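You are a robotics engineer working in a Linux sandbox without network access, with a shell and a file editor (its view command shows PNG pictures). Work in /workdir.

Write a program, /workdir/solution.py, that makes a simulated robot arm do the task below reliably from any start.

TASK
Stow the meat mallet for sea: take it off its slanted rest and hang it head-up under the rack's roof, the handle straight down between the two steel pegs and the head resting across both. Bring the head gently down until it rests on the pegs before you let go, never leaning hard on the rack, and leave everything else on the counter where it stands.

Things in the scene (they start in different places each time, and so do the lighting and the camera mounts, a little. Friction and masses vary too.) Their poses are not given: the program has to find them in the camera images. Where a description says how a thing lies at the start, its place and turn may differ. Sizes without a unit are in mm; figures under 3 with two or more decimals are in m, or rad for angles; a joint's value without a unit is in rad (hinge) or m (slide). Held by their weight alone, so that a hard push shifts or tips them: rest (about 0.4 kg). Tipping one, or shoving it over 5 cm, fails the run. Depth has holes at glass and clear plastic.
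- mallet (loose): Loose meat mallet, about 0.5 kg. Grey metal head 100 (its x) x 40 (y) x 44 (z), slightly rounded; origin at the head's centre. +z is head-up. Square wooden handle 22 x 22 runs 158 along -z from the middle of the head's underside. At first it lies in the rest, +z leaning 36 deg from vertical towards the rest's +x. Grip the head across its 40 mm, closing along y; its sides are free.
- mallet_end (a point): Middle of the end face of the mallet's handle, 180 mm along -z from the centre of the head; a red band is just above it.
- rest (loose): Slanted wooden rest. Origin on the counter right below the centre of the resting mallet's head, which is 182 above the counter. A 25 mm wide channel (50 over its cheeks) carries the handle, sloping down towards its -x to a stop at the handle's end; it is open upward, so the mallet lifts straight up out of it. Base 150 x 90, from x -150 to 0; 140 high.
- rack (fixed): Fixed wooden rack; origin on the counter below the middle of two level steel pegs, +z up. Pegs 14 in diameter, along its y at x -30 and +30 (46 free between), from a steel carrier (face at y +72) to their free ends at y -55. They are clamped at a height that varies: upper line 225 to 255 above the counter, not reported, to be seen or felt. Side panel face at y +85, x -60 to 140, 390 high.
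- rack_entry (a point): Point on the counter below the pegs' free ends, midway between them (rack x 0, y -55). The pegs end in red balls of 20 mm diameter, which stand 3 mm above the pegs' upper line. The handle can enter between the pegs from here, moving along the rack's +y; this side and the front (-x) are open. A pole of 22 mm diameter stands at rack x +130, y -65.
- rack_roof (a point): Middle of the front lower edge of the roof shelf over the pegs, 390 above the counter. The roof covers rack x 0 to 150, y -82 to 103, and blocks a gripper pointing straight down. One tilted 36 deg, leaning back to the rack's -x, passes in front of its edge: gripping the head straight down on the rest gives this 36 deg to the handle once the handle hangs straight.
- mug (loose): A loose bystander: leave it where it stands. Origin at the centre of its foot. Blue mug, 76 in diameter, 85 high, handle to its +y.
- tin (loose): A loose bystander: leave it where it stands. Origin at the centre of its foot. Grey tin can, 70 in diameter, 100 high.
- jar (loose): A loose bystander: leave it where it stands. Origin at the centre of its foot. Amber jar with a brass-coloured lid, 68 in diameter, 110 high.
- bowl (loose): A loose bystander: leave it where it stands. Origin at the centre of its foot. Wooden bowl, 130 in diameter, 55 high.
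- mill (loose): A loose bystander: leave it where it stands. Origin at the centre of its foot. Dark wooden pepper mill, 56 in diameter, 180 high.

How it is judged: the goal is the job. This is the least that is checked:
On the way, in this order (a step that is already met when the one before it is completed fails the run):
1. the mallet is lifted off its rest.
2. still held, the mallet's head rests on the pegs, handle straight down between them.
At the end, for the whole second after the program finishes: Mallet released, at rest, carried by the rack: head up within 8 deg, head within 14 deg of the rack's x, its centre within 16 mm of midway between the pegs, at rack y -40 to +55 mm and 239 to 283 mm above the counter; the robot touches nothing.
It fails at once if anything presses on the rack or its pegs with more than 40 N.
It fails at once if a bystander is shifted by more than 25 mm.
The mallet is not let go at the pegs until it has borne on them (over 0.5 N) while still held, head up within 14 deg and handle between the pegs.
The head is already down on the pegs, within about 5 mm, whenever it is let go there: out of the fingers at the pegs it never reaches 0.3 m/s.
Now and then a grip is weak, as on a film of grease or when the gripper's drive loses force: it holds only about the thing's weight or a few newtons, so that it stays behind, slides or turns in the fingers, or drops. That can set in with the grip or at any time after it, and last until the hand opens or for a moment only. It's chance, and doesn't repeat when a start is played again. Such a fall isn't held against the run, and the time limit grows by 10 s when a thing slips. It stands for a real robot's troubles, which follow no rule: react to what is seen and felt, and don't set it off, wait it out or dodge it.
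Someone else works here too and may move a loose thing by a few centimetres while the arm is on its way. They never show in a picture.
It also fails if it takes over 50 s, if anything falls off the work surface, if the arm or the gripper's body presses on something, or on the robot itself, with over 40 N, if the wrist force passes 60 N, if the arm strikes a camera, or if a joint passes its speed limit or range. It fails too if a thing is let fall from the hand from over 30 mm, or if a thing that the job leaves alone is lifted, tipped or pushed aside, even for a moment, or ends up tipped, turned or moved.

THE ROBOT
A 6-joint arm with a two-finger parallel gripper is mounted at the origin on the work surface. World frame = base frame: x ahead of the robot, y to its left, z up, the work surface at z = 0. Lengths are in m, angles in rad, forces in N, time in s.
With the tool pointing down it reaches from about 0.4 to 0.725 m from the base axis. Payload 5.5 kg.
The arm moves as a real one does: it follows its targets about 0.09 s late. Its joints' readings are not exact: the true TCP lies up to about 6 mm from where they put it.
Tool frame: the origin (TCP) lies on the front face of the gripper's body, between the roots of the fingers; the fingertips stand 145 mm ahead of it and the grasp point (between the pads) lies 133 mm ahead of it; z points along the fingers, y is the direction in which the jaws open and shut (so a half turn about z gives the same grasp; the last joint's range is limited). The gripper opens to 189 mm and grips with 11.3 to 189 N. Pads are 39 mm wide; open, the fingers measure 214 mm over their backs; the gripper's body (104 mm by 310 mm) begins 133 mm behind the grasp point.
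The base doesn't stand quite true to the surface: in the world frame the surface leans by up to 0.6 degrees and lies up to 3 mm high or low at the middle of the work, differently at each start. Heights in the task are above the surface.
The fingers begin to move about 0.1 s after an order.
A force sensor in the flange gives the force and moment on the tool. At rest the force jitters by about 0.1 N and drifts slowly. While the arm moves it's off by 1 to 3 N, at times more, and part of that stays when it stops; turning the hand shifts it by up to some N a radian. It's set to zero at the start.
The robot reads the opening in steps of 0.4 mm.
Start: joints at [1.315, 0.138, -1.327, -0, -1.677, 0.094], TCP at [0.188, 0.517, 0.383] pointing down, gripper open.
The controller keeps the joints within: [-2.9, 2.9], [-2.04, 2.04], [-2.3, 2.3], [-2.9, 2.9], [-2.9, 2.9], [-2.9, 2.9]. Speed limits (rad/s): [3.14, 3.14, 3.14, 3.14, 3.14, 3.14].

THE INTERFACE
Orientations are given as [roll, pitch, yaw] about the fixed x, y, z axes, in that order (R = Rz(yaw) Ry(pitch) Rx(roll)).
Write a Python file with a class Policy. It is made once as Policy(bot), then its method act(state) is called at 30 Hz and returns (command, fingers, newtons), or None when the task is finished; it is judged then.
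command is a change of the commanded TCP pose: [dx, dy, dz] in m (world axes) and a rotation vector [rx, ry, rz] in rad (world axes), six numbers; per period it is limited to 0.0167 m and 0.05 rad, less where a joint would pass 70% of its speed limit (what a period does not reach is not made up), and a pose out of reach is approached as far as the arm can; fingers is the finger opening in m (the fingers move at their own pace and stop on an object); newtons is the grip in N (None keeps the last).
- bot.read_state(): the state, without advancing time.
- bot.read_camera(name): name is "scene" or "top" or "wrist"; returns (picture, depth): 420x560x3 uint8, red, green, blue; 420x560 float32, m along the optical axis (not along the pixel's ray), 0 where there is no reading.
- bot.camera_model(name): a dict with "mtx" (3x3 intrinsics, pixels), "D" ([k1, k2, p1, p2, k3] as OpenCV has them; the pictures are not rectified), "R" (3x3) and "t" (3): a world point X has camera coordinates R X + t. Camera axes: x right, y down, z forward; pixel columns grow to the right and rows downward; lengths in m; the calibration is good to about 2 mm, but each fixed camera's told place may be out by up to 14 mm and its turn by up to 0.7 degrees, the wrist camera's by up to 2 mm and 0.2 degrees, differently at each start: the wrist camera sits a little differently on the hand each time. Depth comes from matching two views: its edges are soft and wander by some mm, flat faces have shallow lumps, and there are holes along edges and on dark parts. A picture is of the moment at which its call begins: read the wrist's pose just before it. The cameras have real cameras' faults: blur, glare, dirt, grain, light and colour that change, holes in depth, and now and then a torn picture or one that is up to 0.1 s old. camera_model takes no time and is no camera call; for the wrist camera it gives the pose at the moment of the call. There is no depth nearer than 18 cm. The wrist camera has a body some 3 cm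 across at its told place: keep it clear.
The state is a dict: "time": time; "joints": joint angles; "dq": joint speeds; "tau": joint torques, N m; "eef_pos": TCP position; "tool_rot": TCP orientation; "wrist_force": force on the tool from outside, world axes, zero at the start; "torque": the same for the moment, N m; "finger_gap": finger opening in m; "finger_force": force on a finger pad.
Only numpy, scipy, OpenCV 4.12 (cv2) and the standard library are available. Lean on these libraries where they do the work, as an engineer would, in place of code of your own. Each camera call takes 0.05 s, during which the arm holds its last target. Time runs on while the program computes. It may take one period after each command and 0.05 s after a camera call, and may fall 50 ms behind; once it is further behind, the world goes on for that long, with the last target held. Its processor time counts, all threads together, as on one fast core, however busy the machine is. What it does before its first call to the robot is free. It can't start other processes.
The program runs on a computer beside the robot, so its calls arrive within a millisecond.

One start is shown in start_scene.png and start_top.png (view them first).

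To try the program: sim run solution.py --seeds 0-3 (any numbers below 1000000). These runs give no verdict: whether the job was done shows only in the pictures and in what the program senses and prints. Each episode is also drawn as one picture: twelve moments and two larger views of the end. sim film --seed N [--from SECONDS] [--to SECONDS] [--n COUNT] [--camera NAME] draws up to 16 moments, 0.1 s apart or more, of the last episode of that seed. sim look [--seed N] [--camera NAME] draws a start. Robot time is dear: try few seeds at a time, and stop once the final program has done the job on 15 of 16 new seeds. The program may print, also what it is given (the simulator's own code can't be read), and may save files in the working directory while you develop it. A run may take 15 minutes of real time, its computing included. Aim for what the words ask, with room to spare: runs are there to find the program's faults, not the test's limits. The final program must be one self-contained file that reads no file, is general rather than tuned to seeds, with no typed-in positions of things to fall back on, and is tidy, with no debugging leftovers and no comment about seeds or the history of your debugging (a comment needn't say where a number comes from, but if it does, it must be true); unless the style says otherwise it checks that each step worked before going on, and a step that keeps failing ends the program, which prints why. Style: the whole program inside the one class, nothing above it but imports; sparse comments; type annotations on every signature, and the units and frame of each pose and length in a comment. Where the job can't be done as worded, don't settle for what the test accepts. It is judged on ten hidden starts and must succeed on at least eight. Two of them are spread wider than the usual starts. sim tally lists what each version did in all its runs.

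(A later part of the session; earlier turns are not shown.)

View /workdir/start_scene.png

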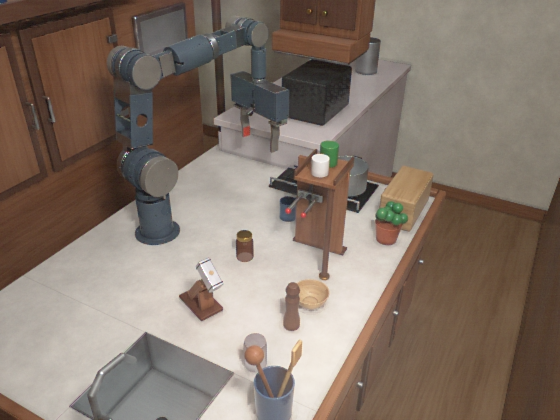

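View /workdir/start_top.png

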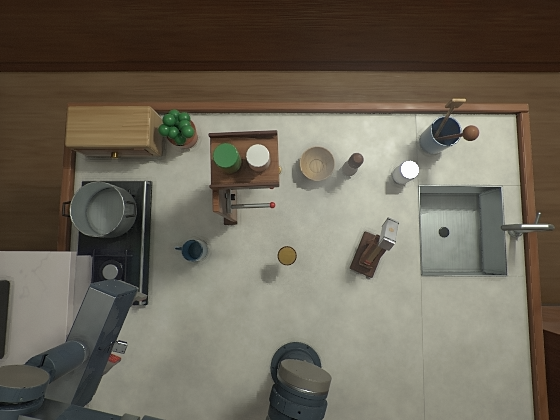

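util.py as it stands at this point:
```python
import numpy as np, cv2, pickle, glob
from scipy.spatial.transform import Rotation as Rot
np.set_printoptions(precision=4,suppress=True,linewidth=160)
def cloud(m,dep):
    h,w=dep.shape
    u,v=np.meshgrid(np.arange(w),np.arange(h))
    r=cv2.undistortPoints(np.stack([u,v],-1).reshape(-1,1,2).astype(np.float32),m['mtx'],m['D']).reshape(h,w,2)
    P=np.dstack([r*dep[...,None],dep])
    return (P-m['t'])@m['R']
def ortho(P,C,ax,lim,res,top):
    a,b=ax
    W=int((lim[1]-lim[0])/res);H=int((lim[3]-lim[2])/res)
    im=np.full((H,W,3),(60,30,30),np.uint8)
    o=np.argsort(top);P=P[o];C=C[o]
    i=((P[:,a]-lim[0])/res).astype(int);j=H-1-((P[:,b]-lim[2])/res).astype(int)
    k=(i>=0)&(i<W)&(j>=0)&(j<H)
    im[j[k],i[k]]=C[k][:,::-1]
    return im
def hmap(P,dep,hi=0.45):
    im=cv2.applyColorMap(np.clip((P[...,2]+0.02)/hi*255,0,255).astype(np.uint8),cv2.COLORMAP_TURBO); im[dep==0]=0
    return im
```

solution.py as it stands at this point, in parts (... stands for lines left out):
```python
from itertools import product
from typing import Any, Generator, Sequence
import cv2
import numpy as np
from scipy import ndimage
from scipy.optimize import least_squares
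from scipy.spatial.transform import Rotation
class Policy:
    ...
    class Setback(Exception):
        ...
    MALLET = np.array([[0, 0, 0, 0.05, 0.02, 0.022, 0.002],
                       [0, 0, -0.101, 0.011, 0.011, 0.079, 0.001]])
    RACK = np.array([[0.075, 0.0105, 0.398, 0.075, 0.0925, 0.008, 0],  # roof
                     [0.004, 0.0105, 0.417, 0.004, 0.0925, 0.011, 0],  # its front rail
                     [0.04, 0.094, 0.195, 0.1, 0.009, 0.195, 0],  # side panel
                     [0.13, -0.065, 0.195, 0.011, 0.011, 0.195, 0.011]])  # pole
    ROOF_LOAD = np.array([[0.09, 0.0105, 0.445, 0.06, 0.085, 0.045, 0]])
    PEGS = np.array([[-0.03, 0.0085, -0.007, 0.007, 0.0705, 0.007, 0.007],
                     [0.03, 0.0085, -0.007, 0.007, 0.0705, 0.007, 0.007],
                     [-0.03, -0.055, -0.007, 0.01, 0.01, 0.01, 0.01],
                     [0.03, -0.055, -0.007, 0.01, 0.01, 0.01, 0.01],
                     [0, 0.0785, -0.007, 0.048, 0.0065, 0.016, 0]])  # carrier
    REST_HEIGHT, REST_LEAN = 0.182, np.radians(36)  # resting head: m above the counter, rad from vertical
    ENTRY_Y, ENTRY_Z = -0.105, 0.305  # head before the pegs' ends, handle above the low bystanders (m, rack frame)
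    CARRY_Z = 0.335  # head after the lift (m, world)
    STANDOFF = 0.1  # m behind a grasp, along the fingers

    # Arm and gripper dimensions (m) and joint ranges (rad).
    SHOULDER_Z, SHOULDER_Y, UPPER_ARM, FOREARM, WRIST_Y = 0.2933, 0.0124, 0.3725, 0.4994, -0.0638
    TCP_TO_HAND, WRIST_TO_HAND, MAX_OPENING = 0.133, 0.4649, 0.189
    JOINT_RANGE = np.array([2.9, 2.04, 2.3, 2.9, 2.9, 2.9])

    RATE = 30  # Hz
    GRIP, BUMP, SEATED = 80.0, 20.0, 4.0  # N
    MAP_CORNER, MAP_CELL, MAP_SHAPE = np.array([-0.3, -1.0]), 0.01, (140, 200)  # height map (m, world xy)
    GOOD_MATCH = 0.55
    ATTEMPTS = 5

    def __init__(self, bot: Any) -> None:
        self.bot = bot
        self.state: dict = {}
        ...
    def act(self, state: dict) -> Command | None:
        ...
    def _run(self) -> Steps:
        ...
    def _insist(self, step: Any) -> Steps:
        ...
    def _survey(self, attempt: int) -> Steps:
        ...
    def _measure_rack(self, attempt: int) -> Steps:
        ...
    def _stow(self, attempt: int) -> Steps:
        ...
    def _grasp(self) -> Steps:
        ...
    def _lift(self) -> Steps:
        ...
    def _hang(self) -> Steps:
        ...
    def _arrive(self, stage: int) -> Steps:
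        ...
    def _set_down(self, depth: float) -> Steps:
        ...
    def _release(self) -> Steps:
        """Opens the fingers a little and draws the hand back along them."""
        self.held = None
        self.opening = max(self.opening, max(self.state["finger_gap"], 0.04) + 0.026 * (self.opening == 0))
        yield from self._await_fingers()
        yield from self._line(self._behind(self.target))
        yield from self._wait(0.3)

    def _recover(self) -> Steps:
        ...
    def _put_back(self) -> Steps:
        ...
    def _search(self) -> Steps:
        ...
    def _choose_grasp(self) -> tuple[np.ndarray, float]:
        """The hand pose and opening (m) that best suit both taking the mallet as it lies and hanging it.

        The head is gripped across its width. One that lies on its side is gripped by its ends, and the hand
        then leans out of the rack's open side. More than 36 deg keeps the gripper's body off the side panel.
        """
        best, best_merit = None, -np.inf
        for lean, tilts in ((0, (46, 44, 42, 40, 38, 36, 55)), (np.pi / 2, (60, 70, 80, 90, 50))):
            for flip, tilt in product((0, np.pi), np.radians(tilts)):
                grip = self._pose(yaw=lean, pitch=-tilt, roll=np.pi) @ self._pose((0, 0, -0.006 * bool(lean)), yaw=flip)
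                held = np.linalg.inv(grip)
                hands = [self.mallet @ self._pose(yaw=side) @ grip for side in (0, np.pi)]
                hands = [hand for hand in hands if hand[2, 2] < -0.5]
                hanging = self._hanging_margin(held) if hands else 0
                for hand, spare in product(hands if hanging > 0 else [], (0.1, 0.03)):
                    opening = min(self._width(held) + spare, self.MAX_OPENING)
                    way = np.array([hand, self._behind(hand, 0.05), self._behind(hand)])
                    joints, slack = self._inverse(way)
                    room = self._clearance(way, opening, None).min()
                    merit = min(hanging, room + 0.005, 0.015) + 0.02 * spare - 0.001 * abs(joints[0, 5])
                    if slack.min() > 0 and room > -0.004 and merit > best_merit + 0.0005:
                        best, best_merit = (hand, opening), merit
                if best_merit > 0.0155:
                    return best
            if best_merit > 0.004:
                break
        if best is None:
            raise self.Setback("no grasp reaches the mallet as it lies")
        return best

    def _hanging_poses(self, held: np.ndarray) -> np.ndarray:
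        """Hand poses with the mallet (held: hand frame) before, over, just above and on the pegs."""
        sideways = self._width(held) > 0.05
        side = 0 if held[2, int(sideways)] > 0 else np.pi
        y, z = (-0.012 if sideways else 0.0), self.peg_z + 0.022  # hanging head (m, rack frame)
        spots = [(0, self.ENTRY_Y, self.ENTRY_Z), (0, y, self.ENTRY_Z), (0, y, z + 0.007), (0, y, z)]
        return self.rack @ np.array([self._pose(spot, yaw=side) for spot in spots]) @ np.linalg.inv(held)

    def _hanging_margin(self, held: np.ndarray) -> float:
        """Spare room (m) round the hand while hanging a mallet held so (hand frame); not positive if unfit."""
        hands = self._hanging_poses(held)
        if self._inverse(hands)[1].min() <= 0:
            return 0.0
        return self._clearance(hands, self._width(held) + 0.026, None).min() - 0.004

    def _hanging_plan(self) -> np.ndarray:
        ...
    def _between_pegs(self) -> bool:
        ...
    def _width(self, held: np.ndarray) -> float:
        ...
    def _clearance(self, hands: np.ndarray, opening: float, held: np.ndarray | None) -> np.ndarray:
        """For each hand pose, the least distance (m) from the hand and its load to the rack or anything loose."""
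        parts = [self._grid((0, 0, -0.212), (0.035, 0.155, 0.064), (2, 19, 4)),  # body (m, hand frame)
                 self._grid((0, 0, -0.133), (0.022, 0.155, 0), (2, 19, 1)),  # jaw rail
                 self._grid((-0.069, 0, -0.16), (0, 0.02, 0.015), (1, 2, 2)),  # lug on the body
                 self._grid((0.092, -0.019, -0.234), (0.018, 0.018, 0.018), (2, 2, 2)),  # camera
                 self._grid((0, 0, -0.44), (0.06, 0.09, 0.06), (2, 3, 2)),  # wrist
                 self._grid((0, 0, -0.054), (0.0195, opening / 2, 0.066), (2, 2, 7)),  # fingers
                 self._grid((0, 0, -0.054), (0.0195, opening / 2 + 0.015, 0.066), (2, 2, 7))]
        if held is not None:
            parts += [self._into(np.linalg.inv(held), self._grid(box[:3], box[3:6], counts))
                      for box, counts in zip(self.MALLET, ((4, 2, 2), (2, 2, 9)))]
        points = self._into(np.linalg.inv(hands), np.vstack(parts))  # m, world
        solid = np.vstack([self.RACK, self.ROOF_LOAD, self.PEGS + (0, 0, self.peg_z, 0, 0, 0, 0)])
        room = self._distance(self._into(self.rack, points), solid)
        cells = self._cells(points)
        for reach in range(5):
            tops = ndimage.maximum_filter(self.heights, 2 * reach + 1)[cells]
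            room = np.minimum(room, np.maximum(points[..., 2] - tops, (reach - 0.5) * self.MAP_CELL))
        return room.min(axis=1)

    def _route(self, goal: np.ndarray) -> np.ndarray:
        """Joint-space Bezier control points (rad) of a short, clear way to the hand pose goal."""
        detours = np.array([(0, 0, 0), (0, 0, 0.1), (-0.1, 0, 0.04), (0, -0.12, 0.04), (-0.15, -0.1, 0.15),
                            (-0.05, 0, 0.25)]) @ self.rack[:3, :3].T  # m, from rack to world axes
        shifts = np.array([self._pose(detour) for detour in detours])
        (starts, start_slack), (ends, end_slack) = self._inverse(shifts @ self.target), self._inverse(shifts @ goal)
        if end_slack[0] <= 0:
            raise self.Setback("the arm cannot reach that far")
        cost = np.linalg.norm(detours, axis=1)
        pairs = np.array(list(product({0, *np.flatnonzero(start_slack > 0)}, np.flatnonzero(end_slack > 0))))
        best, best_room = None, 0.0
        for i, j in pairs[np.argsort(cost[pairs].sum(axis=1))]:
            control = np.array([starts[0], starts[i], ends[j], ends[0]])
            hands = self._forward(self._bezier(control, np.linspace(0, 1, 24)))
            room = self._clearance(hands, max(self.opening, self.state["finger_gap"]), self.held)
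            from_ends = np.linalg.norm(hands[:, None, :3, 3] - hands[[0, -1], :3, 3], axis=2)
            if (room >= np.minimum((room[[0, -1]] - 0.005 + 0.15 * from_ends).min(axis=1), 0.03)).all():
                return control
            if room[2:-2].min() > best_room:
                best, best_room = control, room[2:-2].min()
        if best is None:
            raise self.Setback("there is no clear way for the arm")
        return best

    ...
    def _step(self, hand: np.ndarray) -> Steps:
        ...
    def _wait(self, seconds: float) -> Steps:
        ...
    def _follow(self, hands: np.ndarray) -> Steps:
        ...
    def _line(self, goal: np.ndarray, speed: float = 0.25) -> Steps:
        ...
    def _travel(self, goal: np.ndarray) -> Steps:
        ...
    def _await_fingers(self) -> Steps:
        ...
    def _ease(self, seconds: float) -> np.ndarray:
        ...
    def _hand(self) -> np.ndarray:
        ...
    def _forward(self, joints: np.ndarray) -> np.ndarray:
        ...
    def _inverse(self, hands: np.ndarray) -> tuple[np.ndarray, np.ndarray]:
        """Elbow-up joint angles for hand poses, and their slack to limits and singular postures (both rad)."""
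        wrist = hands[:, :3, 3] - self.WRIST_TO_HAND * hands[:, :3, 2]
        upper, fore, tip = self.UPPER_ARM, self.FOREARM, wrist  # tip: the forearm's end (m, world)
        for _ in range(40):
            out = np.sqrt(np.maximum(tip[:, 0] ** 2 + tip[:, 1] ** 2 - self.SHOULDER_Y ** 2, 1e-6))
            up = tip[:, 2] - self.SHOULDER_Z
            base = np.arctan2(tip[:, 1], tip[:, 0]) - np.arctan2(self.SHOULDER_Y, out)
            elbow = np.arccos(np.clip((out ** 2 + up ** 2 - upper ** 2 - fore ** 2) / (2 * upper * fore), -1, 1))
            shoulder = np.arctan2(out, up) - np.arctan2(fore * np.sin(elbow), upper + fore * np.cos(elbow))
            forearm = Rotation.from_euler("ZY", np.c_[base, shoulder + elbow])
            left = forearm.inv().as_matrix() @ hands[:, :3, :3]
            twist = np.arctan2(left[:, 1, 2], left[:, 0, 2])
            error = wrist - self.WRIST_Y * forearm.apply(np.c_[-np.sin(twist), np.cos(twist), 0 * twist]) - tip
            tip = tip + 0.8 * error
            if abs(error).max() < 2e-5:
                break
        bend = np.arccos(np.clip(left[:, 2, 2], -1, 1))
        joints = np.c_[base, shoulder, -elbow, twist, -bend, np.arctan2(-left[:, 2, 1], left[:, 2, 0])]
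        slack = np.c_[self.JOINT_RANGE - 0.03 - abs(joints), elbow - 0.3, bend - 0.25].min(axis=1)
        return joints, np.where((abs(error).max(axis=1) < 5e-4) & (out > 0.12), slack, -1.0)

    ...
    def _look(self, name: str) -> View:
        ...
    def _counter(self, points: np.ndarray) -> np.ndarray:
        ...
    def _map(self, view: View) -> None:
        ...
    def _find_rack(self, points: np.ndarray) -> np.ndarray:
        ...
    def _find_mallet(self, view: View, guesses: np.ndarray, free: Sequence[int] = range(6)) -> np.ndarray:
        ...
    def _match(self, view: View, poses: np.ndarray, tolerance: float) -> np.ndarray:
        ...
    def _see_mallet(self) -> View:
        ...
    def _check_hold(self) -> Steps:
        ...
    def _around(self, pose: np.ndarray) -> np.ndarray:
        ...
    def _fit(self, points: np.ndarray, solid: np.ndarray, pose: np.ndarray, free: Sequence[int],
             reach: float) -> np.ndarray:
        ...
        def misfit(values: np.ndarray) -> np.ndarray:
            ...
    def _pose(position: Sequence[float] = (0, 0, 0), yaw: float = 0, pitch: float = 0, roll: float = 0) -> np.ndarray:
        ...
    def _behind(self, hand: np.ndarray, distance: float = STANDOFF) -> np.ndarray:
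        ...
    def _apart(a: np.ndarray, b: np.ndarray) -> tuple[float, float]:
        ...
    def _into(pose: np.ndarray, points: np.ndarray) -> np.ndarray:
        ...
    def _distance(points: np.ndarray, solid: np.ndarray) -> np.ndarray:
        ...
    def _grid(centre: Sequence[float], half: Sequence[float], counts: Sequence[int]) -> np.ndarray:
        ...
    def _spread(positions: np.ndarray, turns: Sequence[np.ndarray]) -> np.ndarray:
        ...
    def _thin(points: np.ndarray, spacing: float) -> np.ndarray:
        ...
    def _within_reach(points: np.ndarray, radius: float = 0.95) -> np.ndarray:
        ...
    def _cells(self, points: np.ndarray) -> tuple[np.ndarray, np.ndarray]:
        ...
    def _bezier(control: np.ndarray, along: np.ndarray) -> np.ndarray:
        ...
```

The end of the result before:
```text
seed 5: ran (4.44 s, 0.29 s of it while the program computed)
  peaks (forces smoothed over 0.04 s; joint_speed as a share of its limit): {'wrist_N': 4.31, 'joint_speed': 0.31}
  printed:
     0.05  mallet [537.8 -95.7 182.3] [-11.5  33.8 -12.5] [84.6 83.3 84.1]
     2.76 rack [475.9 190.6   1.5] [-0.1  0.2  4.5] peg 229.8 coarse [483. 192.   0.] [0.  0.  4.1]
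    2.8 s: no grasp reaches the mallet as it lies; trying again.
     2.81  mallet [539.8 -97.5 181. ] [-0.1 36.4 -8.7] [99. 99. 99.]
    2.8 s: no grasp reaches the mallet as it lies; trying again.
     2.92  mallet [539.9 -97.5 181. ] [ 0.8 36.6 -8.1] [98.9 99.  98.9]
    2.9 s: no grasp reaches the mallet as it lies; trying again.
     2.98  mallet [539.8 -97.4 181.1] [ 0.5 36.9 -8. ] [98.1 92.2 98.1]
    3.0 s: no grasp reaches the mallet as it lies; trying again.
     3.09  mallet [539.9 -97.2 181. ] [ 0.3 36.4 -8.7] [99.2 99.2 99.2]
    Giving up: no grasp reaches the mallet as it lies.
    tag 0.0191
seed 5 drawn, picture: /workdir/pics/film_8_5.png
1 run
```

```bash
cd /workdir; cat > off.py <<'E'
from util import *
from solution import Policy
def load(tag,i):
    log,shots=pickle.load(open(f'data/r_{tag}.pkl','rb'))
    n,st,m,im,dep,x=shots[i]
    class B:
        read_state=staticmethod(lambda:st);camera_model=staticmethod(lambda n:m);read_camera=staticmethod(lambda n:(im,dep))
    p=Policy(B());p.__dict__.update(x);p.state=st
    return p,log,shots
E
python3 -c "
from off import *
p,log,shots=load('0.0191',-1)
for t in (46,44,42,40,38,36):
    g=p._pose(pitch=-np.radians(t),roll=np.pi);h=np.linalg.inv(g);H=p._hanging_poses(h)
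    print(t,h[2,0],p._inverse(H)[1],p._clearance(H,.066,None),p._inverse((p.mallet@g)[None]),p._clearance((p.mallet@g)[None],.14,None))
print(p._inverse(p._hand()[None]),p.state['joints'])
"
```

```text
46 0.7193398003386511 [-0.0907 -0.0399 -0.145  -0.1604] [0.0419 0.0309 0.0194 0.0148] (array([[-0.0814, -0.0708, -1.6916, -0.0039, -1.362 ,  0.0648]]), array([0.5784])) [0.0395]
44 0.6946583704589971 [-0.0449  0.0035 -0.102  -0.1174] [0.0402 0.0308 0.0166 0.0154] (array([[-0.0836, -0.0276, -1.645 , -0.0014, -1.4002,  0.0622]]), array([0.625])) [0.0401]
42 0.6691306063588582 [ 0.0006  0.0472 -0.0587 -0.0742] [0.0385 0.0312 0.0126 0.0126] (array([[-0.0856,  0.0157, -1.5982,  0.001 , -1.4386,  0.0598]]), array([0.6718])) [0.0408]
40 0.6427876096865391 [ 0.0459  0.091  -0.0151 -0.0306] [0.0368 0.0322 0.0086 0.0083] (array([[-0.0874,  0.0591, -1.5509,  0.0032, -1.4772,  0.0577]]), array([0.7191])) [0.035]
38 0.6156614753256583 [0.0908 0.135  0.0286 0.0131] [0.034  0.0337 0.0045 0.0035] (array([[-0.0892,  0.1028, -1.5031,  0.0053, -1.5162,  0.0558]]), array([0.7669])) [0.035]
36 0.5877852522924732 [0.1355 0.1792 0.0725 0.0569] [0.0313 0.0313 0.0004 0.0004] (array([[-0.0908,  0.1467, -1.4549,  0.0072, -1.5554,  0.0542]]), array([0.8151])) [0.035]
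(array([[ 0.9539, -0.8997, -2.0918, -0.4722, -1.5217,  0.8012]]), array([0.1782])) [ 0.954  -0.8996 -2.0917 -0.4723 -1.5218  0.8012]
```

```bash
cd /workdir; python3 - <<'E'
s=open('/workdir/solution.py').read()
a=s.index("        best, best_merit = None, -np.inf");b=s.index("        if best is None:\n            raise self.Setback(\"no grasp")
s=s[:a]+'''        best, best_merit = None, -np.inf
        for lean, grips in ((0, self.WIDTH_GRIPS), (np.pi / 2, self.END_GRIPS)):
            for flip, (tilt, out, up) in product((0, np.pi), grips):
                grip = (self._pose(yaw=lean) @ self._pose((-out, 0, up), pitch=-np.radians(tilt), roll=np.pi)
                        @ self._pose(yaw=flip))  # hand pose in the mallet frame
                held = np.linalg.inv(grip)
                hands = [self.mallet @ self._pose(yaw=side) @ grip for side in (0, np.pi)]
                hands = [hand for hand in hands if hand[2, 2] < -0.5]
                hanging = self._hanging_margin(held) if hands else 0
                for hand, spare in product(hands if hanging > 0 else [], (0.1, self.LET_GO)):
                    opening = min(self._width(held) + spare, self.MAX_OPENING)
                    way = np.array([hand, self._behind(hand, 0.05), self._behind(hand)])
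                    room = self._clearance(way, opening, None).min()
                    merit = min(hanging, room + 0.004, 0.01)
                    if merit > max(best_merit, 0) and self._inverse(way)[1].min() > 0:
                        best, best_merit = (hand, opening), merit
                    if best_merit >= 0.01:
                        return best
            if best_merit > 0.002:
                break
'''+s[b:]
s=s.replace('''    STANDOFF = 0.1  # m behind a grasp, along the fingers
''','''    STANDOFF = 0.1  # m behind a grasp, along the fingers
    LET_GO = 0.024  # m by which the fingers open to let go

    # Grips, best first: the hand's lean from the mallet's +z (deg), then the grasp point (m, mallet frame) out from
    # the head's centre towards the lean, and up. Leaning far keeps the gripper's body off the side panel's top
    # corner but folds the elbow, so at a near rack the hand leans less and grips further out.
    WIDTH_GRIPS = ((46, 0.003, 0.003), (43, 0.005, 0.005), (40, 0.008, 0.008), (37, 0.012, 0.01), (34, 0.017, 0.011),
                   (31, 0.022, 0.012), (28, 0.028, 0.012), (56, 0.003, 0.003))
    END_GRIPS = ((65, 0.006, 0.003), (78, 0.005, 0), (90, 0.004, 0), (52, 0.008, 0.003))
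''')
s=s.replace('''then leans out of the rack's open side. More than 36 deg keeps the gripper's body off the side panel.''','''then leans out of the rack's open side.''')
s=s.replace('''        y, z = (-0.012 if sideways else 0.0), self.peg_z + 0.022''','''        y, z = -0.01, self.peg_z + 0.022''')
s=s.replace('''        if self._inverse(hands)[1].min() <= 0:
            return 0.0
        return self._clearance(hands, self._width(held) + 0.026, None).min() - 0.004''','''        hands = np.vstack([hands, [self._pose((0, 0, rise)) @ hands[-1] for rise in (0.014, 0.021)]])
        reach = 0.2 * self._inverse(hands)[1].min()  # roughly the hand's travel (m) left in the joints
        return min(self._clearance(hands, self._width(held) + self.LET_GO, None).min() - 0.003, reach)''')
s=s.replace("+ 0.026 * (self.opening == 0))","+ self.LET_GO * (self.opening == 0))")
s=s.replace('''                 self._grid((-0.069''','''                 self._grid((0, 0, -0.131), (0.033, opening / 2 + 0.05, 0), (2, 12, 1)),  # jaw carriages
                 self._grid((-0.069''')
s=s.replace("self.JOINT_RANGE - 0.03 -","self.JOINT_RANGE - 0.015 -")
open('/workdir/solution.py','w').write(s)
E
python3 -c "
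from off import *
p,log,shots=load('0.0191',-1)
for x,y,pz in ((.6,.2,.225),(.476,.19,.23),(.476,.19,.255),(.45,.15,.225),(.43,.15,.225)):
  p.rack[:2,3]=x,y;p.peg_z=pz;print(x,y,pz)
  for t,o,u in p.WIDTH_GRIPS:
    g=p._pose((-o,0,u),pitch=-np.radians(t),roll=np.pi);h=np.linalg.inv(g);H=p._hanging_poses(h)
    print(' ',t,p._inverse(H)[1],p._clearance(H,.064,None),round(p._hanging_margin(h),4))
"; cat solution.py hooks.py > dev.py; sim run dev.py --seeds 5-5
```

```text
0.6 0.2 0.225
  46 [0.1233 0.1544 0.0485 0.0347] [0.0416 0.0351 0.0177 0.0142] 0.0069
  43 [0.1971 0.2283 0.1209 0.1068] [0.0387 0.0378 0.0165 0.0125] 0.0095
  40 [0.2714 0.303  0.1939 0.1796] [0.0361 0.0361 0.0147 0.0113] 0.0083
  37 [0.3415 0.374  0.2631 0.2487] [0.0352 0.0352 0.0138 0.0102] 0.0072
  34 [0.4074 0.4409 0.3284 0.3138] [0.036  0.036  0.0131 0.0096] 0.0066
  31 [0.4731 0.5079 0.3937 0.3788] [0.0371 0.0371 0.0117 0.0109] 0.0079
  28 [0.5343 0.5705 0.4545 0.4395] [0.0396 0.0396 0.0116 0.011 ] 0.008
  56 [-0.1205 -0.0828 -0.1843 -0.1975] [0.0513 0.0402 0.0195 0.0129] -0.0395
0.476 0.19 0.23
  46 [-0.072  -0.0306 -0.1367 -0.1524] [0.0416 0.0351 0.0177 0.0142] -0.0305
  43 [-0.0012  0.0373 -0.0696 -0.0854] [0.0387 0.0378 0.0165 0.0125] -0.0171
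  40 [ 0.0699  0.1065 -0.0014 -0.0173] [0.0361 0.0361 0.0147 0.0113] -0.0035
  37 [0.1362 0.1719 0.0631 0.0471] [0.0352 0.0352 0.0142 0.0102] 0.0072
  34 [0.1977 0.2332 0.1236 0.1074] [0.036  0.036  0.0134 0.0096] 0.0066
  31 [0.258  0.2938 0.1834 0.1672] [0.0371 0.0371 0.0133 0.0109] 0.0079
  28 [0.3132 0.3497 0.2386 0.2223] [0.0396 0.0396 0.0141 0.0112] 0.0082
  56 [-1.     -0.2443 -0.3483 -0.3637] [0.0513 0.0402 0.0195 0.0129] -0.2
0.476 0.19 0.255
  46 [-0.072  -0.0306 -0.0796 -0.0958] [0.0337 0.0337 0.0177 0.0142] -0.0192
  43 [-0.0012  0.0373 -0.0122 -0.0284] [0.0343 0.0342 0.0168 0.0125] -0.0057
  40 [0.0699 0.1065 0.0566 0.0402] [0.0358 0.0358 0.0168 0.0113] 0.008
  37 [0.1362 0.1719 0.1215 0.105 ] [0.0352 0.0352 0.0166 0.0102] 0.0072
  34 [0.1977 0.2332 0.1824 0.1657] [0.036  0.036  0.0165 0.0096] 0.0066
  31 [0.258  0.2938 0.2425 0.2258] [0.0371 0.0371 0.0179 0.0109] 0.0079
  28 [0.3132 0.3497 0.2981 0.2812] [0.0396 0.0396 0.0199 0.0134] 0.0104
  56 [-1.     -0.2443 -0.2924 -0.3082] [0.0354 0.0354 0.0195 0.0129] -0.2
0.45 0.15 0.225
  46 [-0.0993 -0.0903 -0.2141 -0.2307] [0.0416 0.0351 0.0177 0.0142] -0.0461
  43 [-0.0299 -0.0224 -0.1463 -0.163 ] [0.0387 0.0378 0.0165 0.0125] -0.0326
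  40 [ 0.0395  0.0468 -0.0777 -0.0943] [0.0361 0.0361 0.0147 0.0113] -0.0189
  37 [ 0.1039  0.1117 -0.0132 -0.0299] [0.0352 0.0352 0.0138 0.0102] -0.006
  34 [0.1632 0.1722 0.0468 0.0301] [0.036  0.036  0.0131 0.0096] 0.006
  31 [0.2211 0.2317 0.1059 0.0891] [0.0371 0.0371 0.0117 0.0109] 0.0079
  28 [0.2739 0.2862 0.16   0.1433] [0.0396 0.0396 0.0116 0.011 ] 0.008
  56 [-1.     -0.3057 -0.4307 -0.4477] [0.0513 0.0402 0.0195 0.0129] -0.2
0.43 0.15 0.225
  46 [-1.     -0.1095 -0.2349 -0.2518] [0.0416 0.0351 0.0177 0.0142] -0.2
  43 [-0.0537 -0.0429 -0.1685 -0.1853] [0.0387 0.0378 0.0165 0.0125] -0.0371
  40 [ 0.0156  0.025  -0.1009 -0.1178] [0.0361 0.0361 0.0147 0.0113] -0.0236
  37 [ 0.0796  0.0889 -0.0375 -0.0544] [0.0352 0.0352 0.0138 0.0102] -0.0109
  34 [0.1383 0.1484 0.0216 0.0047] [0.036  0.036  0.0131 0.0096] 0.0009
  31 [0.1956 0.207  0.0797 0.0628] [0.0371 0.0371 0.0117 0.0109] 0.0079
  28 [0.2475 0.2606 0.133  0.116 ] [0.0396 0.0396 0.0116 0.011 ] 0.008
  56 [-1.     -0.3185 -0.4451 -0.4624] [0.0513 0.0402 0.0195 0.0129] -0.2
seed 5: ran (16.46 s, 0.44 s of it while the program computed)
  peaks (forces smoothed over 0.04 s; joint_speed as a share of its limit): {'wrist_N': 8.5, 'joint_speed': 0.52}
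  printed:
     0.05  mallet [537.8 -95.7 182.3] [-11.5  33.8 -12.5] [84.6 83.3 84.1]
     2.77 rack [475.6 190.7   1.6] [-0.1  0.2  4.4] peg 229.6 coarse [483. 192.   0.] [0.  0.  4.1]
     4.74  mallet [537.4 -95.5 180.5] [ 1.1 36.7 -7.6] [93.7 93.7 93.7]
     6.31  mallet [538.1 -95.4 180.1] [ 0.3 36.7 -8.2] [99.3 99.3 99.3]
     7.83  grip [-28.2   0.   12.4] [180.  -28.1   0. ] [99.2 99.2 99.2] ff 80 [ 2.7 -0.9 -6.3]
     8.97  grip [-28.1   0.   12.4] [180.  -28.1   0. ] [99.5 99.5 99.5] ff 80 [ 2.9 -1.2 -6.2]
    10.49  grip [-28.2   0.   12.4] [180.  -28.1   0. ] [99. 99. 99.] ff 80 [ 0.  -0.3 -5.5]
    12.31  grip [-28.    0.   12.4] [180.  -28.1   0. ] [99.1 99.1 99.1] ff 80 [ 0.5 -0.7 -5.1]
    13.59 down [ 0.4 -9.9  0.8] [ 0.  -0.1  0. ] F [-1.2 -0.6  7.1] max 7.1 margin 8.4 q3 -2.07
    13.79  grip [-28.1   0.   12.4] [180.  -28.1   0. ] [99.5 99.5 99.5] ff 80 [-1.6 -1.5  5.3]
    15.04 HUNG [  0.1 -10.2   0.7] [ 0.1 -0.   1.6] [93.  99.1 99.2]
    The mallet hangs on the pegs.
    tag 0.0191
seed 5 drawn, picture: /workdir/pics/film_9_5.png
1 run
```

View /workdir/pics/film_9_5.png

```bash
cd /workdir; cat > show.py <<'E'
import sys
from off import *
p,log,shots=load(sys.argv[1],-1)
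idx=[int(a) for a in sys.argv[2].split(',')]
print([(i,s[0],s[1]['time']) for i,s in enumerate(shots)])
cv2.imwrite('pics/a.png',np.vstack([np.hstack([shots[i][3][...,::-1] for i in idx]),np.hstack([hmap(cloud(shots[i][2],shots[i][4]),shots[i][4]) for i in idx])]))
for r in sys.argv[3:]:
  a,b,*k=map(float,r.split(':'))
  for st,T,o,h in [l for l in log if a<l[0]['time']<b][::int(k[0]) if k else 1]:
    p.state=st;print('%.2f'%st['time'],(p._hand()[:3,3]*1e3).round(1),'cmdz %.1f'%(T[2,3]*1e3),'gap %.1f/%.0f ff %.1f'%(st['finger_gap']*1e3,o*1e3,st['finger_force']),st['wrist_force'].round(1),st['torque'].round(2))
E
python3 show.py 0.0191 5,7,9 6.3:7.9:2 12.2:14.3
```

View /workdir/pics/a.png

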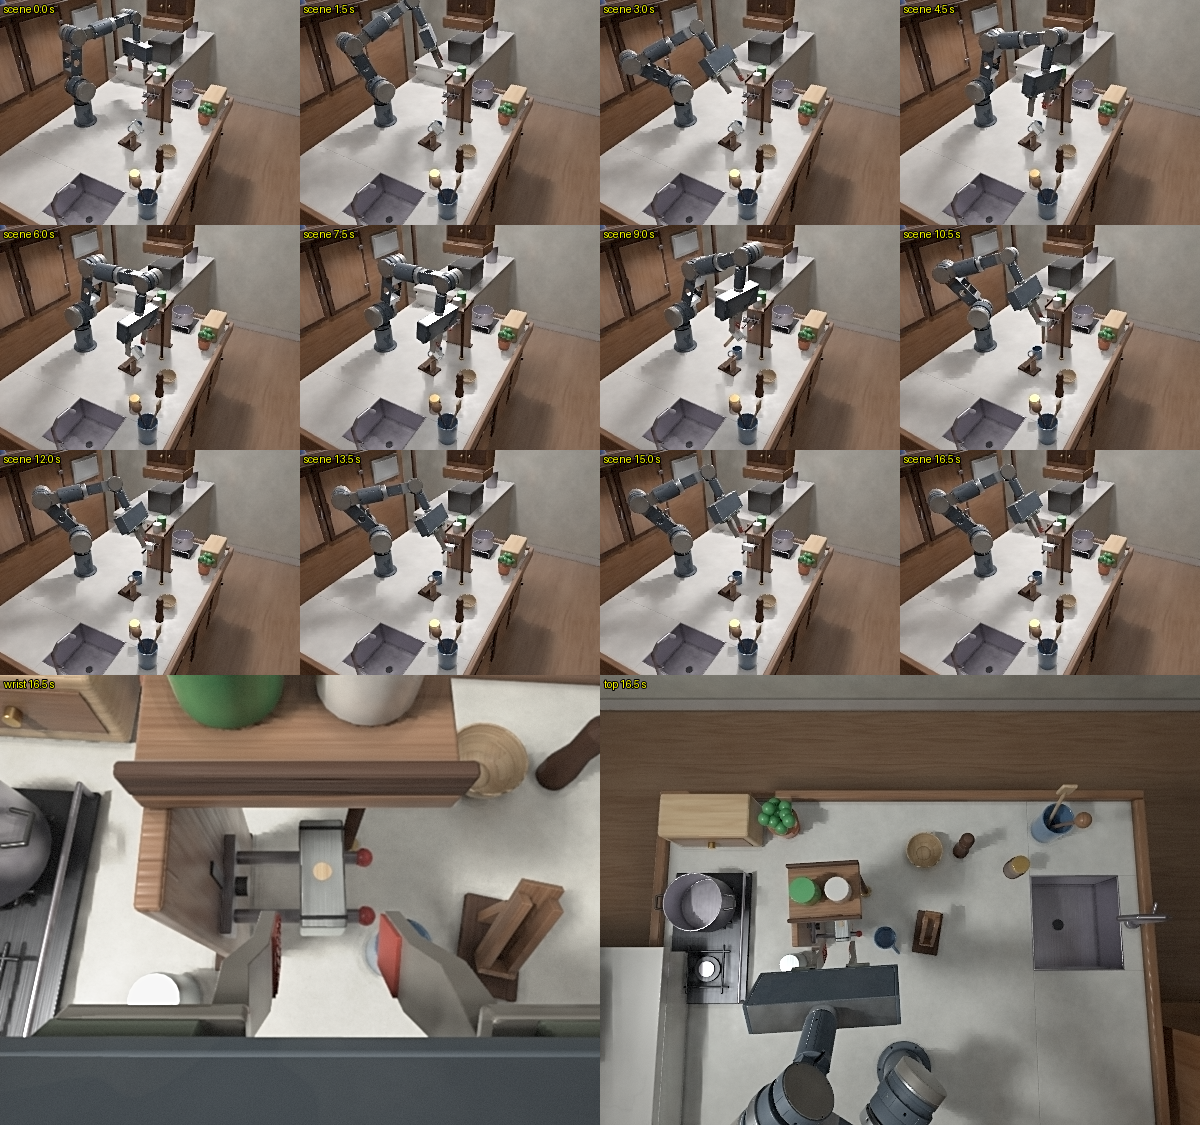

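```text
[(0, 'top', 0.0), (1, 'scene', 0.05), (2, 'wrist', 2.7667), (3, 'wrist', 4.7417), (4, 'wrist', 6.3083), (5, 'wrist', 7.825), (6, 'wrist', 8.975), (7, 'wrist', 10.4917), (8, 'wrist', 12.3083), (9, 'wrist', 13.7917), (10, 'wrist', 15.0417)]
6.31 [523.1 -94.1 207.8] cmdz 206.8 gap 139.9/140 ff 0.0 [ 3.1 -1.1 -0.1] [-0.19 -0.69 -0.09]
6.42 [522.8 -93.7 207.5] cmdz 206.5 gap 139.9/140 ff 0.0 [ 2.9 -2.3 -0. ] [-0.34 -0.65 -0.09]
6.49 [523.1 -91.8 207.1] cmdz 206.4 gap 139.9/48 ff 0.0 [ 3.5 -0.4 -0.5] [ 0.   -0.73 -0.12]
6.56 [523.3 -91.1 206.7] cmdz 206.4 gap 139.9/48 ff 0.0 [ 3.1 -1.1 -0.1] [-0.07 -0.73 -0.1 ]
6.62 [523.3 -91.5 206.7] cmdz 206.4 gap 136.5/48 ff 0.0 [ 3.4 -1.  -0.2] [-0.19 -0.7  -0.09]
6.69 [523.3 -91.9 206.8] cmdz 206.4 gap 121.4/48 ff 0.0 [ 3.2 -1.2 -0.1] [-0.18 -0.7  -0.1 ]
6.76 [523.2 -92.3 206.8] cmdz 206.4 gap 102.6/48 ff 0.0 [ 3.  -1.8 -0.4] [-0.18 -0.71 -0.1 ]
6.83 [523.2 -92.6 206.8] cmdz 206.4 gap 83.0/48 ff 0.0 [ 3.1 -1.3 -0.3] [-0.18 -0.7  -0.1 ]
6.89 [523.1 -92.7 206.8] cmdz 206.4 gap 63.1/48 ff 0.0 [ 3.  -1.  -0.1] [-0.18 -0.69 -0.09]
6.96 [523.1 -92.9 206.8] cmdz 206.4 gap 51.7/48 ff 0.0 [ 3.  -1.1 -0.2] [-0.16 -0.71 -0.09]
7.03 [523.1 -92.9 206.8] cmdz 206.4 gap 49.1/0 ff 0.0 [ 3.1 -1.3 -0.3] [-0.16 -0.7  -0.09]
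7.09 [523.1 -93.  206.8] cmdz 206.4 gap 48.3/0 ff 0.0 [ 2.9 -1.1 -0.2] [-0.17 -0.7  -0.09]
7.16 [523.1 -93.1 206.8] cmdz 206.4 gap 39.9/0 ff 78.0 [ 2.8 -5.3  0. ] [-0.52 -0.84  0.11]
7.22 [523.1 -93.1 206.8] cmdz 206.7 gap 39.9/0 ff 79.7 [ 3.2 -1.2  0.4] [-0.08 -0.67 -0.08]
7.29 [523.1 -93.1 206.8] cmdz 208.6 gap 39.9/0 ff 79.7 [ 3.2 -1.1  0.6] [-0.06 -0.68 -0.08]
7.36 [523.1 -93.1 206.8] cmdz 212.0 gap 39.9/0 ff 79.7 [ 3.2 -1.1  0.5] [-0.07 -0.67 -0.08]
7.42 [522.6 -93.  207. ] cmdz 215.9 gap 39.9/0 ff 79.7 [ 5.1 -1.8 -9.1] [-0.26 -1.47 -0.09]
7.49 [521.1 -92.9 209.8] cmdz 219.2 gap 39.9/0 ff 79.7 [ 2.9 -0.6 -7.4] [-0.17 -0.77 -0.1 ]
7.56 [521.1 -92.9 214.3] cmdz 221.2 gap 39.9/0 ff 79.7 [ 2.7 -1.  -5.5] [-0.19 -0.88 -0.1 ]
7.62 [521.8 -93.  218.3] cmdz 221.4 gap 39.9/0 ff 79.7 [ 2.9 -1.5 -5.2] [-0.2  -0.9  -0.09]
7.69 [522.4 -93.1 220.6] cmdz 221.4 gap 39.9/0 ff 79.7 [ 2.5 -1.3 -5.2] [-0.21 -0.89 -0.08]
7.76 [522.7 -93.1 221.6] cmdz 221.4 gap 39.9/0 ff 79.7 [ 3.  -1.  -5.9] [-0.2  -0.9  -0.08]
7.83 [522.8 -93.1 222. ] cmdz 221.9 gap 39.9/0 ff 79.7 [ 2.7 -0.9 -6.3] [-0.21 -0.9  -0.08]
12.21 [449.5 178.8 273.3] cmdz 272.7 gap 39.9/0 ff 79.7 [ 0.5 -0.9 -5.5] [-0.19  2.67 -0.  ]
12.24 [449.5 178.9 273.2] cmdz 272.7 gap 39.9/0 ff 79.7 [ 0.2 -0.7 -5. ] [-0.2   2.63 -0.  ]
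12.28 [449.5 178.9 273.3] cmdz 272.7 gap 39.9/0 ff 79.7 [ 0.4 -0.8 -4.9] [-0.21  2.61 -0.  ]
12.31 [449.6 178.9 273.3] cmdz 272.7 gap 39.9/0 ff 79.7 [ 0.5 -0.7 -5.1] [-0.21  2.63  0.01]
12.39 [449.6 178.9 273.4] cmdz 272.7 gap 39.9/0 ff 79.7 [ 0.3 -0.9 -5. ] [-0.2   2.63  0.01]
12.43 [449.6 178.9 273.3] cmdz 272.7 gap 39.9/0 ff 79.7 [ 0.3 -0.6 -5. ] [-0.2   2.62  0.01]
12.46 [449.6 178.9 273.3] cmdz 272.7 gap 39.9/0 ff 79.7 [ 0.2 -0.6 -5.1] [-0.2   2.63  0.01]
12.49 [449.6 178.9 273.3] cmdz 272.5 gap 39.9/0 ff 79.7 [ 0.1 -0.7 -4.9] [-0.2   2.63  0.01]
12.53 [449.6 178.9 273.3] cmdz 272.2 gap 39.9/0 ff 79.7 [ 0.4 -0.8 -5.1] [-0.19  2.6   0.01]
12.56 [449.6 178.9 273.2] cmdz 271.9 gap 39.9/0 ff 79.7 [ 0.  -0.5 -5. ] [-0.19  2.59  0.02]
12.59 [449.5 178.9 273. ] cmdz 271.7 gap 39.9/0 ff 79.7 [ 0.2 -1.1 -4.8] [-0.23  2.62 -0.01]
12.62 [449.5 178.9 272.8] cmdz 271.4 gap 39.9/0 ff 79.7 [ 0.2 -1.1 -4.6] [-0.21  2.61  0.01]
12.66 [449.6 179.  272.6] cmdz 271.1 gap 39.9/0 ff 79.7 [ 0.3 -1.  -4.6] [-0.2   2.6   0.01]
12.69 [449.6 179.  272.3] cmdz 270.9 gap 39.9/0 ff 79.7 [ 0.2 -0.9 -5. ] [-0.21  2.62  0.01]
12.72 [449.6 179.  272. ] cmdz 270.6 gap 39.9/0 ff 79.7 [ 0.3 -0.9 -4.7] [-0.2   2.63  0.01]
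12.76 [449.5 179.  271.7] cmdz 270.3 gap 39.9/0 ff 79.7 [ 0.4 -0.7 -4.9] [-0.2   2.64  0.02]
12.79 [449.5 179.  271.4] cmdz 270.1 gap 39.9/0 ff 79.7 [-0.1 -0.8 -4.9] [-0.19  2.63  0.02]
12.82 [449.5 179.  271.2] cmdz 269.8 gap 39.9/0 ff 79.7 [ 0.1 -0.7 -5.1] [-0.19  2.64  0.02]
12.86 [449.5 179.  270.9] cmdz 269.5 gap 39.9/0 ff 79.7 [-0.1 -0.9 -5.1] [-0.19  2.63  0.01]
12.89 [449.5 179.  270.6] cmdz 269.3 gap 39.9/0 ff 79.7 [ 0.2 -0.7 -4.9] [-0.2   2.63  0.01]
12.93 [449.5 179.  270.3] cmdz 269.0 gap 39.9/0 ff 79.7 [ 0.4 -0.7 -4.8] [-0.2   2.61  0.01]
12.96 [449.5 179.  270.1] cmdz 268.7 gap 39.9/0 ff 79.7 [ 0.4 -1.2 -5.2] [-0.2   2.61  0.  ]
12.99 [449.4 179.  269.8] cmdz 268.5 gap 39.9/0 ff 79.7 [-0.1 -0.7 -5. ] [-0.21  2.61  0.  ]
13.03 [449.4 179.  269.5] cmdz 268.2 gap 39.9/0 ff 79.7 [-0.1 -0.6 -5.2] [-0.21  2.62  0.  ]
13.06 [449.4 179.1 269.2] cmdz 267.9 gap 39.9/0 ff 79.7 [ 0.4 -0.7 -5.1] [-0.21  2.63  0.01]
13.09 [449.5 179.  269. ] cmdz 267.7 gap 39.9/0 ff 79.7 [ 0.4 -0.8 -5.2] [-0.25  2.61 -0.02]
13.12 [449.6 178.8 268.9] cmdz 267.4 gap 39.9/0 ff 79.7 [ 0.2 -1.  -5.5] [-0.27  2.58 -0.03]
13.16 [449.6 178.8 268.6] cmdz 267.1 gap 39.9/0 ff 79.7 [ 0.2 -0.8 -5.3] [-0.25  2.61 -0.01]
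13.19 [449.6 178.8 268.3] cmdz 266.9 gap 39.9/0 ff 79.7 [ 0.1 -0.7 -5.4] [-0.2   2.63  0.01]
13.22 [449.6 178.8 268.1] cmdz 266.6 gap 39.9/0 ff 79.7 [ 0.1 -0.7 -5.3] [-0.22  2.62  0.01]
13.26 [449.6 178.8 267.8] cmdz 266.3 gap 39.9/0 ff 79.7 [-0.1 -0.8 -5.4] [-0.23  2.63  0.  ]
13.29 [449.6 178.9 267.5] cmdz 266.1 gap 39.9/0 ff 79.7 [ 0.1 -0.9 -5.2] [-0.22  2.62  0.  ]
13.32 [449.6 178.9 267.2] cmdz 265.8 gap 39.9/0 ff 79.7 [ 0.6 -1.  -5.6] [-0.22  2.6  -0.01]
13.36 [449.6 178.9 267. ] cmdz 265.5 gap 39.9/0 ff 79.7 [ 0.4 -0.9 -5.2] [-0.22  2.6  -0.  ]
13.39 [449.6 178.9 266.7] cmdz 265.3 gap 39.9/0 ff 79.7 [ 0.1 -1.3 -5.2] [-0.23  2.62  0.  ]
13.43 [449.6 178.9 266.5] cmdz 265.3 gap 39.9/0 ff 79.7 [-0.4 -2.3  0.7] [-0.47  2.06 -0.14]
13.46 [449.8 179.  266.5] cmdz 265.3 gap 39.9/0 ff 79.7 [-0.2 -1.5 -0.3] [-0.29  2.17 -0.04]
13.49 [449.9 179.  266.5] cmdz 265.3 gap 39.9/0 ff 79.7 [-0.7 -1.4  0.6] [-0.27  2.07 -0.02]
13.53 [449.9 179.  266.5] cmdz 265.3 gap 39.9/0 ff 79.7 [-0.9 -1.2  1.4] [-0.28  2.02 -0.03]
13.56 [450.  179.1 266.5] cmdz 265.3 gap 39.9/0 ff 79.7 [-0.9 -1.3  2. ] [-0.3   1.98 -0.04]
13.59 [449.9 179.  266.5] cmdz 265.3 gap 39.9/0 ff 79.7 [-1.2 -1.2  2.5] [-0.28  1.92 -0.03]
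13.62 [450.  179.  266.5] cmdz 265.3 gap 39.9/0 ff 79.7 [-1.1 -1.7  3.1] [-0.27  1.86 -0.03]
13.66 [450.  179.  266.5] cmdz 265.3 gap 39.9/0 ff 79.7 [-0.9 -1.3  3.6] [-0.27  1.81 -0.03]
13.69 [450.  179.  266.5] cmdz 265.3 gap 39.9/0 ff 79.7 [-1.5 -1.4  4. ] [-0.26  1.76 -0.03]
13.72 [450.  179.  266.5] cmdz 265.3 gap 39.9/0 ff 79.7 [-1.4 -0.9  4.5] [-0.25  1.71 -0.02]
13.76 [450.  179.  266.5] cmdz 265.3 gap 39.9/0 ff 79.7 [-1.2 -1.4  5.1] [-0.24  1.65 -0.02]
13.79 [450.  179.  266.4] cmdz 265.3 gap 39.9/64 ff 79.7 [-1.6 -1.5  5.3] [-0.21  1.59 -0.02]
13.88 [450.  179.  266.4] cmdz 265.3 gap 39.9/64 ff 79.7 [-1.6 -1.5  5.9] [-0.21  1.55 -0.02]
13.91 [450.  179.  266.5] cmdz 265.3 gap 39.9/64 ff 79.7 [-1.5 -1.3  6.2] [-0.22  1.55 -0.03]
13.94 [450.  179.  266.5] cmdz 265.3 gap 39.9/64 ff 79.7 [-1.6 -1.2  6. ] [-0.22  1.56 -0.03]
13.97 [449.9 179.  266.4] cmdz 265.3 gap 43.2/64 ff 0.0 [0.4 0.1 0.7] [-0.02  1.65  0.09]
14.01 [449.9 179.  266.2] cmdz 265.3 gap 49.8/64 ff 0.0 [ 0.4 -0.5  0.6] [-0.09  1.69  0.04]
14.04 [449.8 178.9 266. ] cmdz 265.3 gap 56.8/64 ff 0.0 [-0.1 -0.8  0.1] [-0.15  1.73  0.01]
14.07 [449.8 178.8 266. ] cmdz 265.8 gap 60.5/64 ff 0.0 [ 0.2 -1.1  0.5] [-0.16  1.71  0.  ]
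14.11 [449.8 178.9 265.9] cmdz 267.4 gap 62.4/64 ff 0.0 [ 0.  -0.8  0.1] [-0.16  1.72  0.  ]
14.14 [449.8 179.  266. ] cmdz 270.1 gap 63.1/64 ff 0.0 [-0.  -1.2  0.5] [-0.21  1.68 -0.02]
14.18 [449.6 179.3 266.1] cmdz 273.7 gap 63.5/64 ff 0.0 [ 0.9 -0.9 -0.3] [-0.23  1.62 -0.04]
14.21 [449.  179.6 266.3] cmdz 278.2 gap 63.8/64 ff 0.0 [3.3 0.9 1.1] [0.01 1.32 0.06]
14.24 [447.  179.1 266.4] cmdz 283.5 gap 63.8/64 ff 0.0 [ 2.5  0.2 -4.4] [-0.12  1.77  0.02]
14.28 [444.5 178.4 267.8] cmdz 289.4 gap 63.8/64 ff 0.0 [ 1.2 -0.6 -5.8] [-0.17  1.96  0.  ]
```

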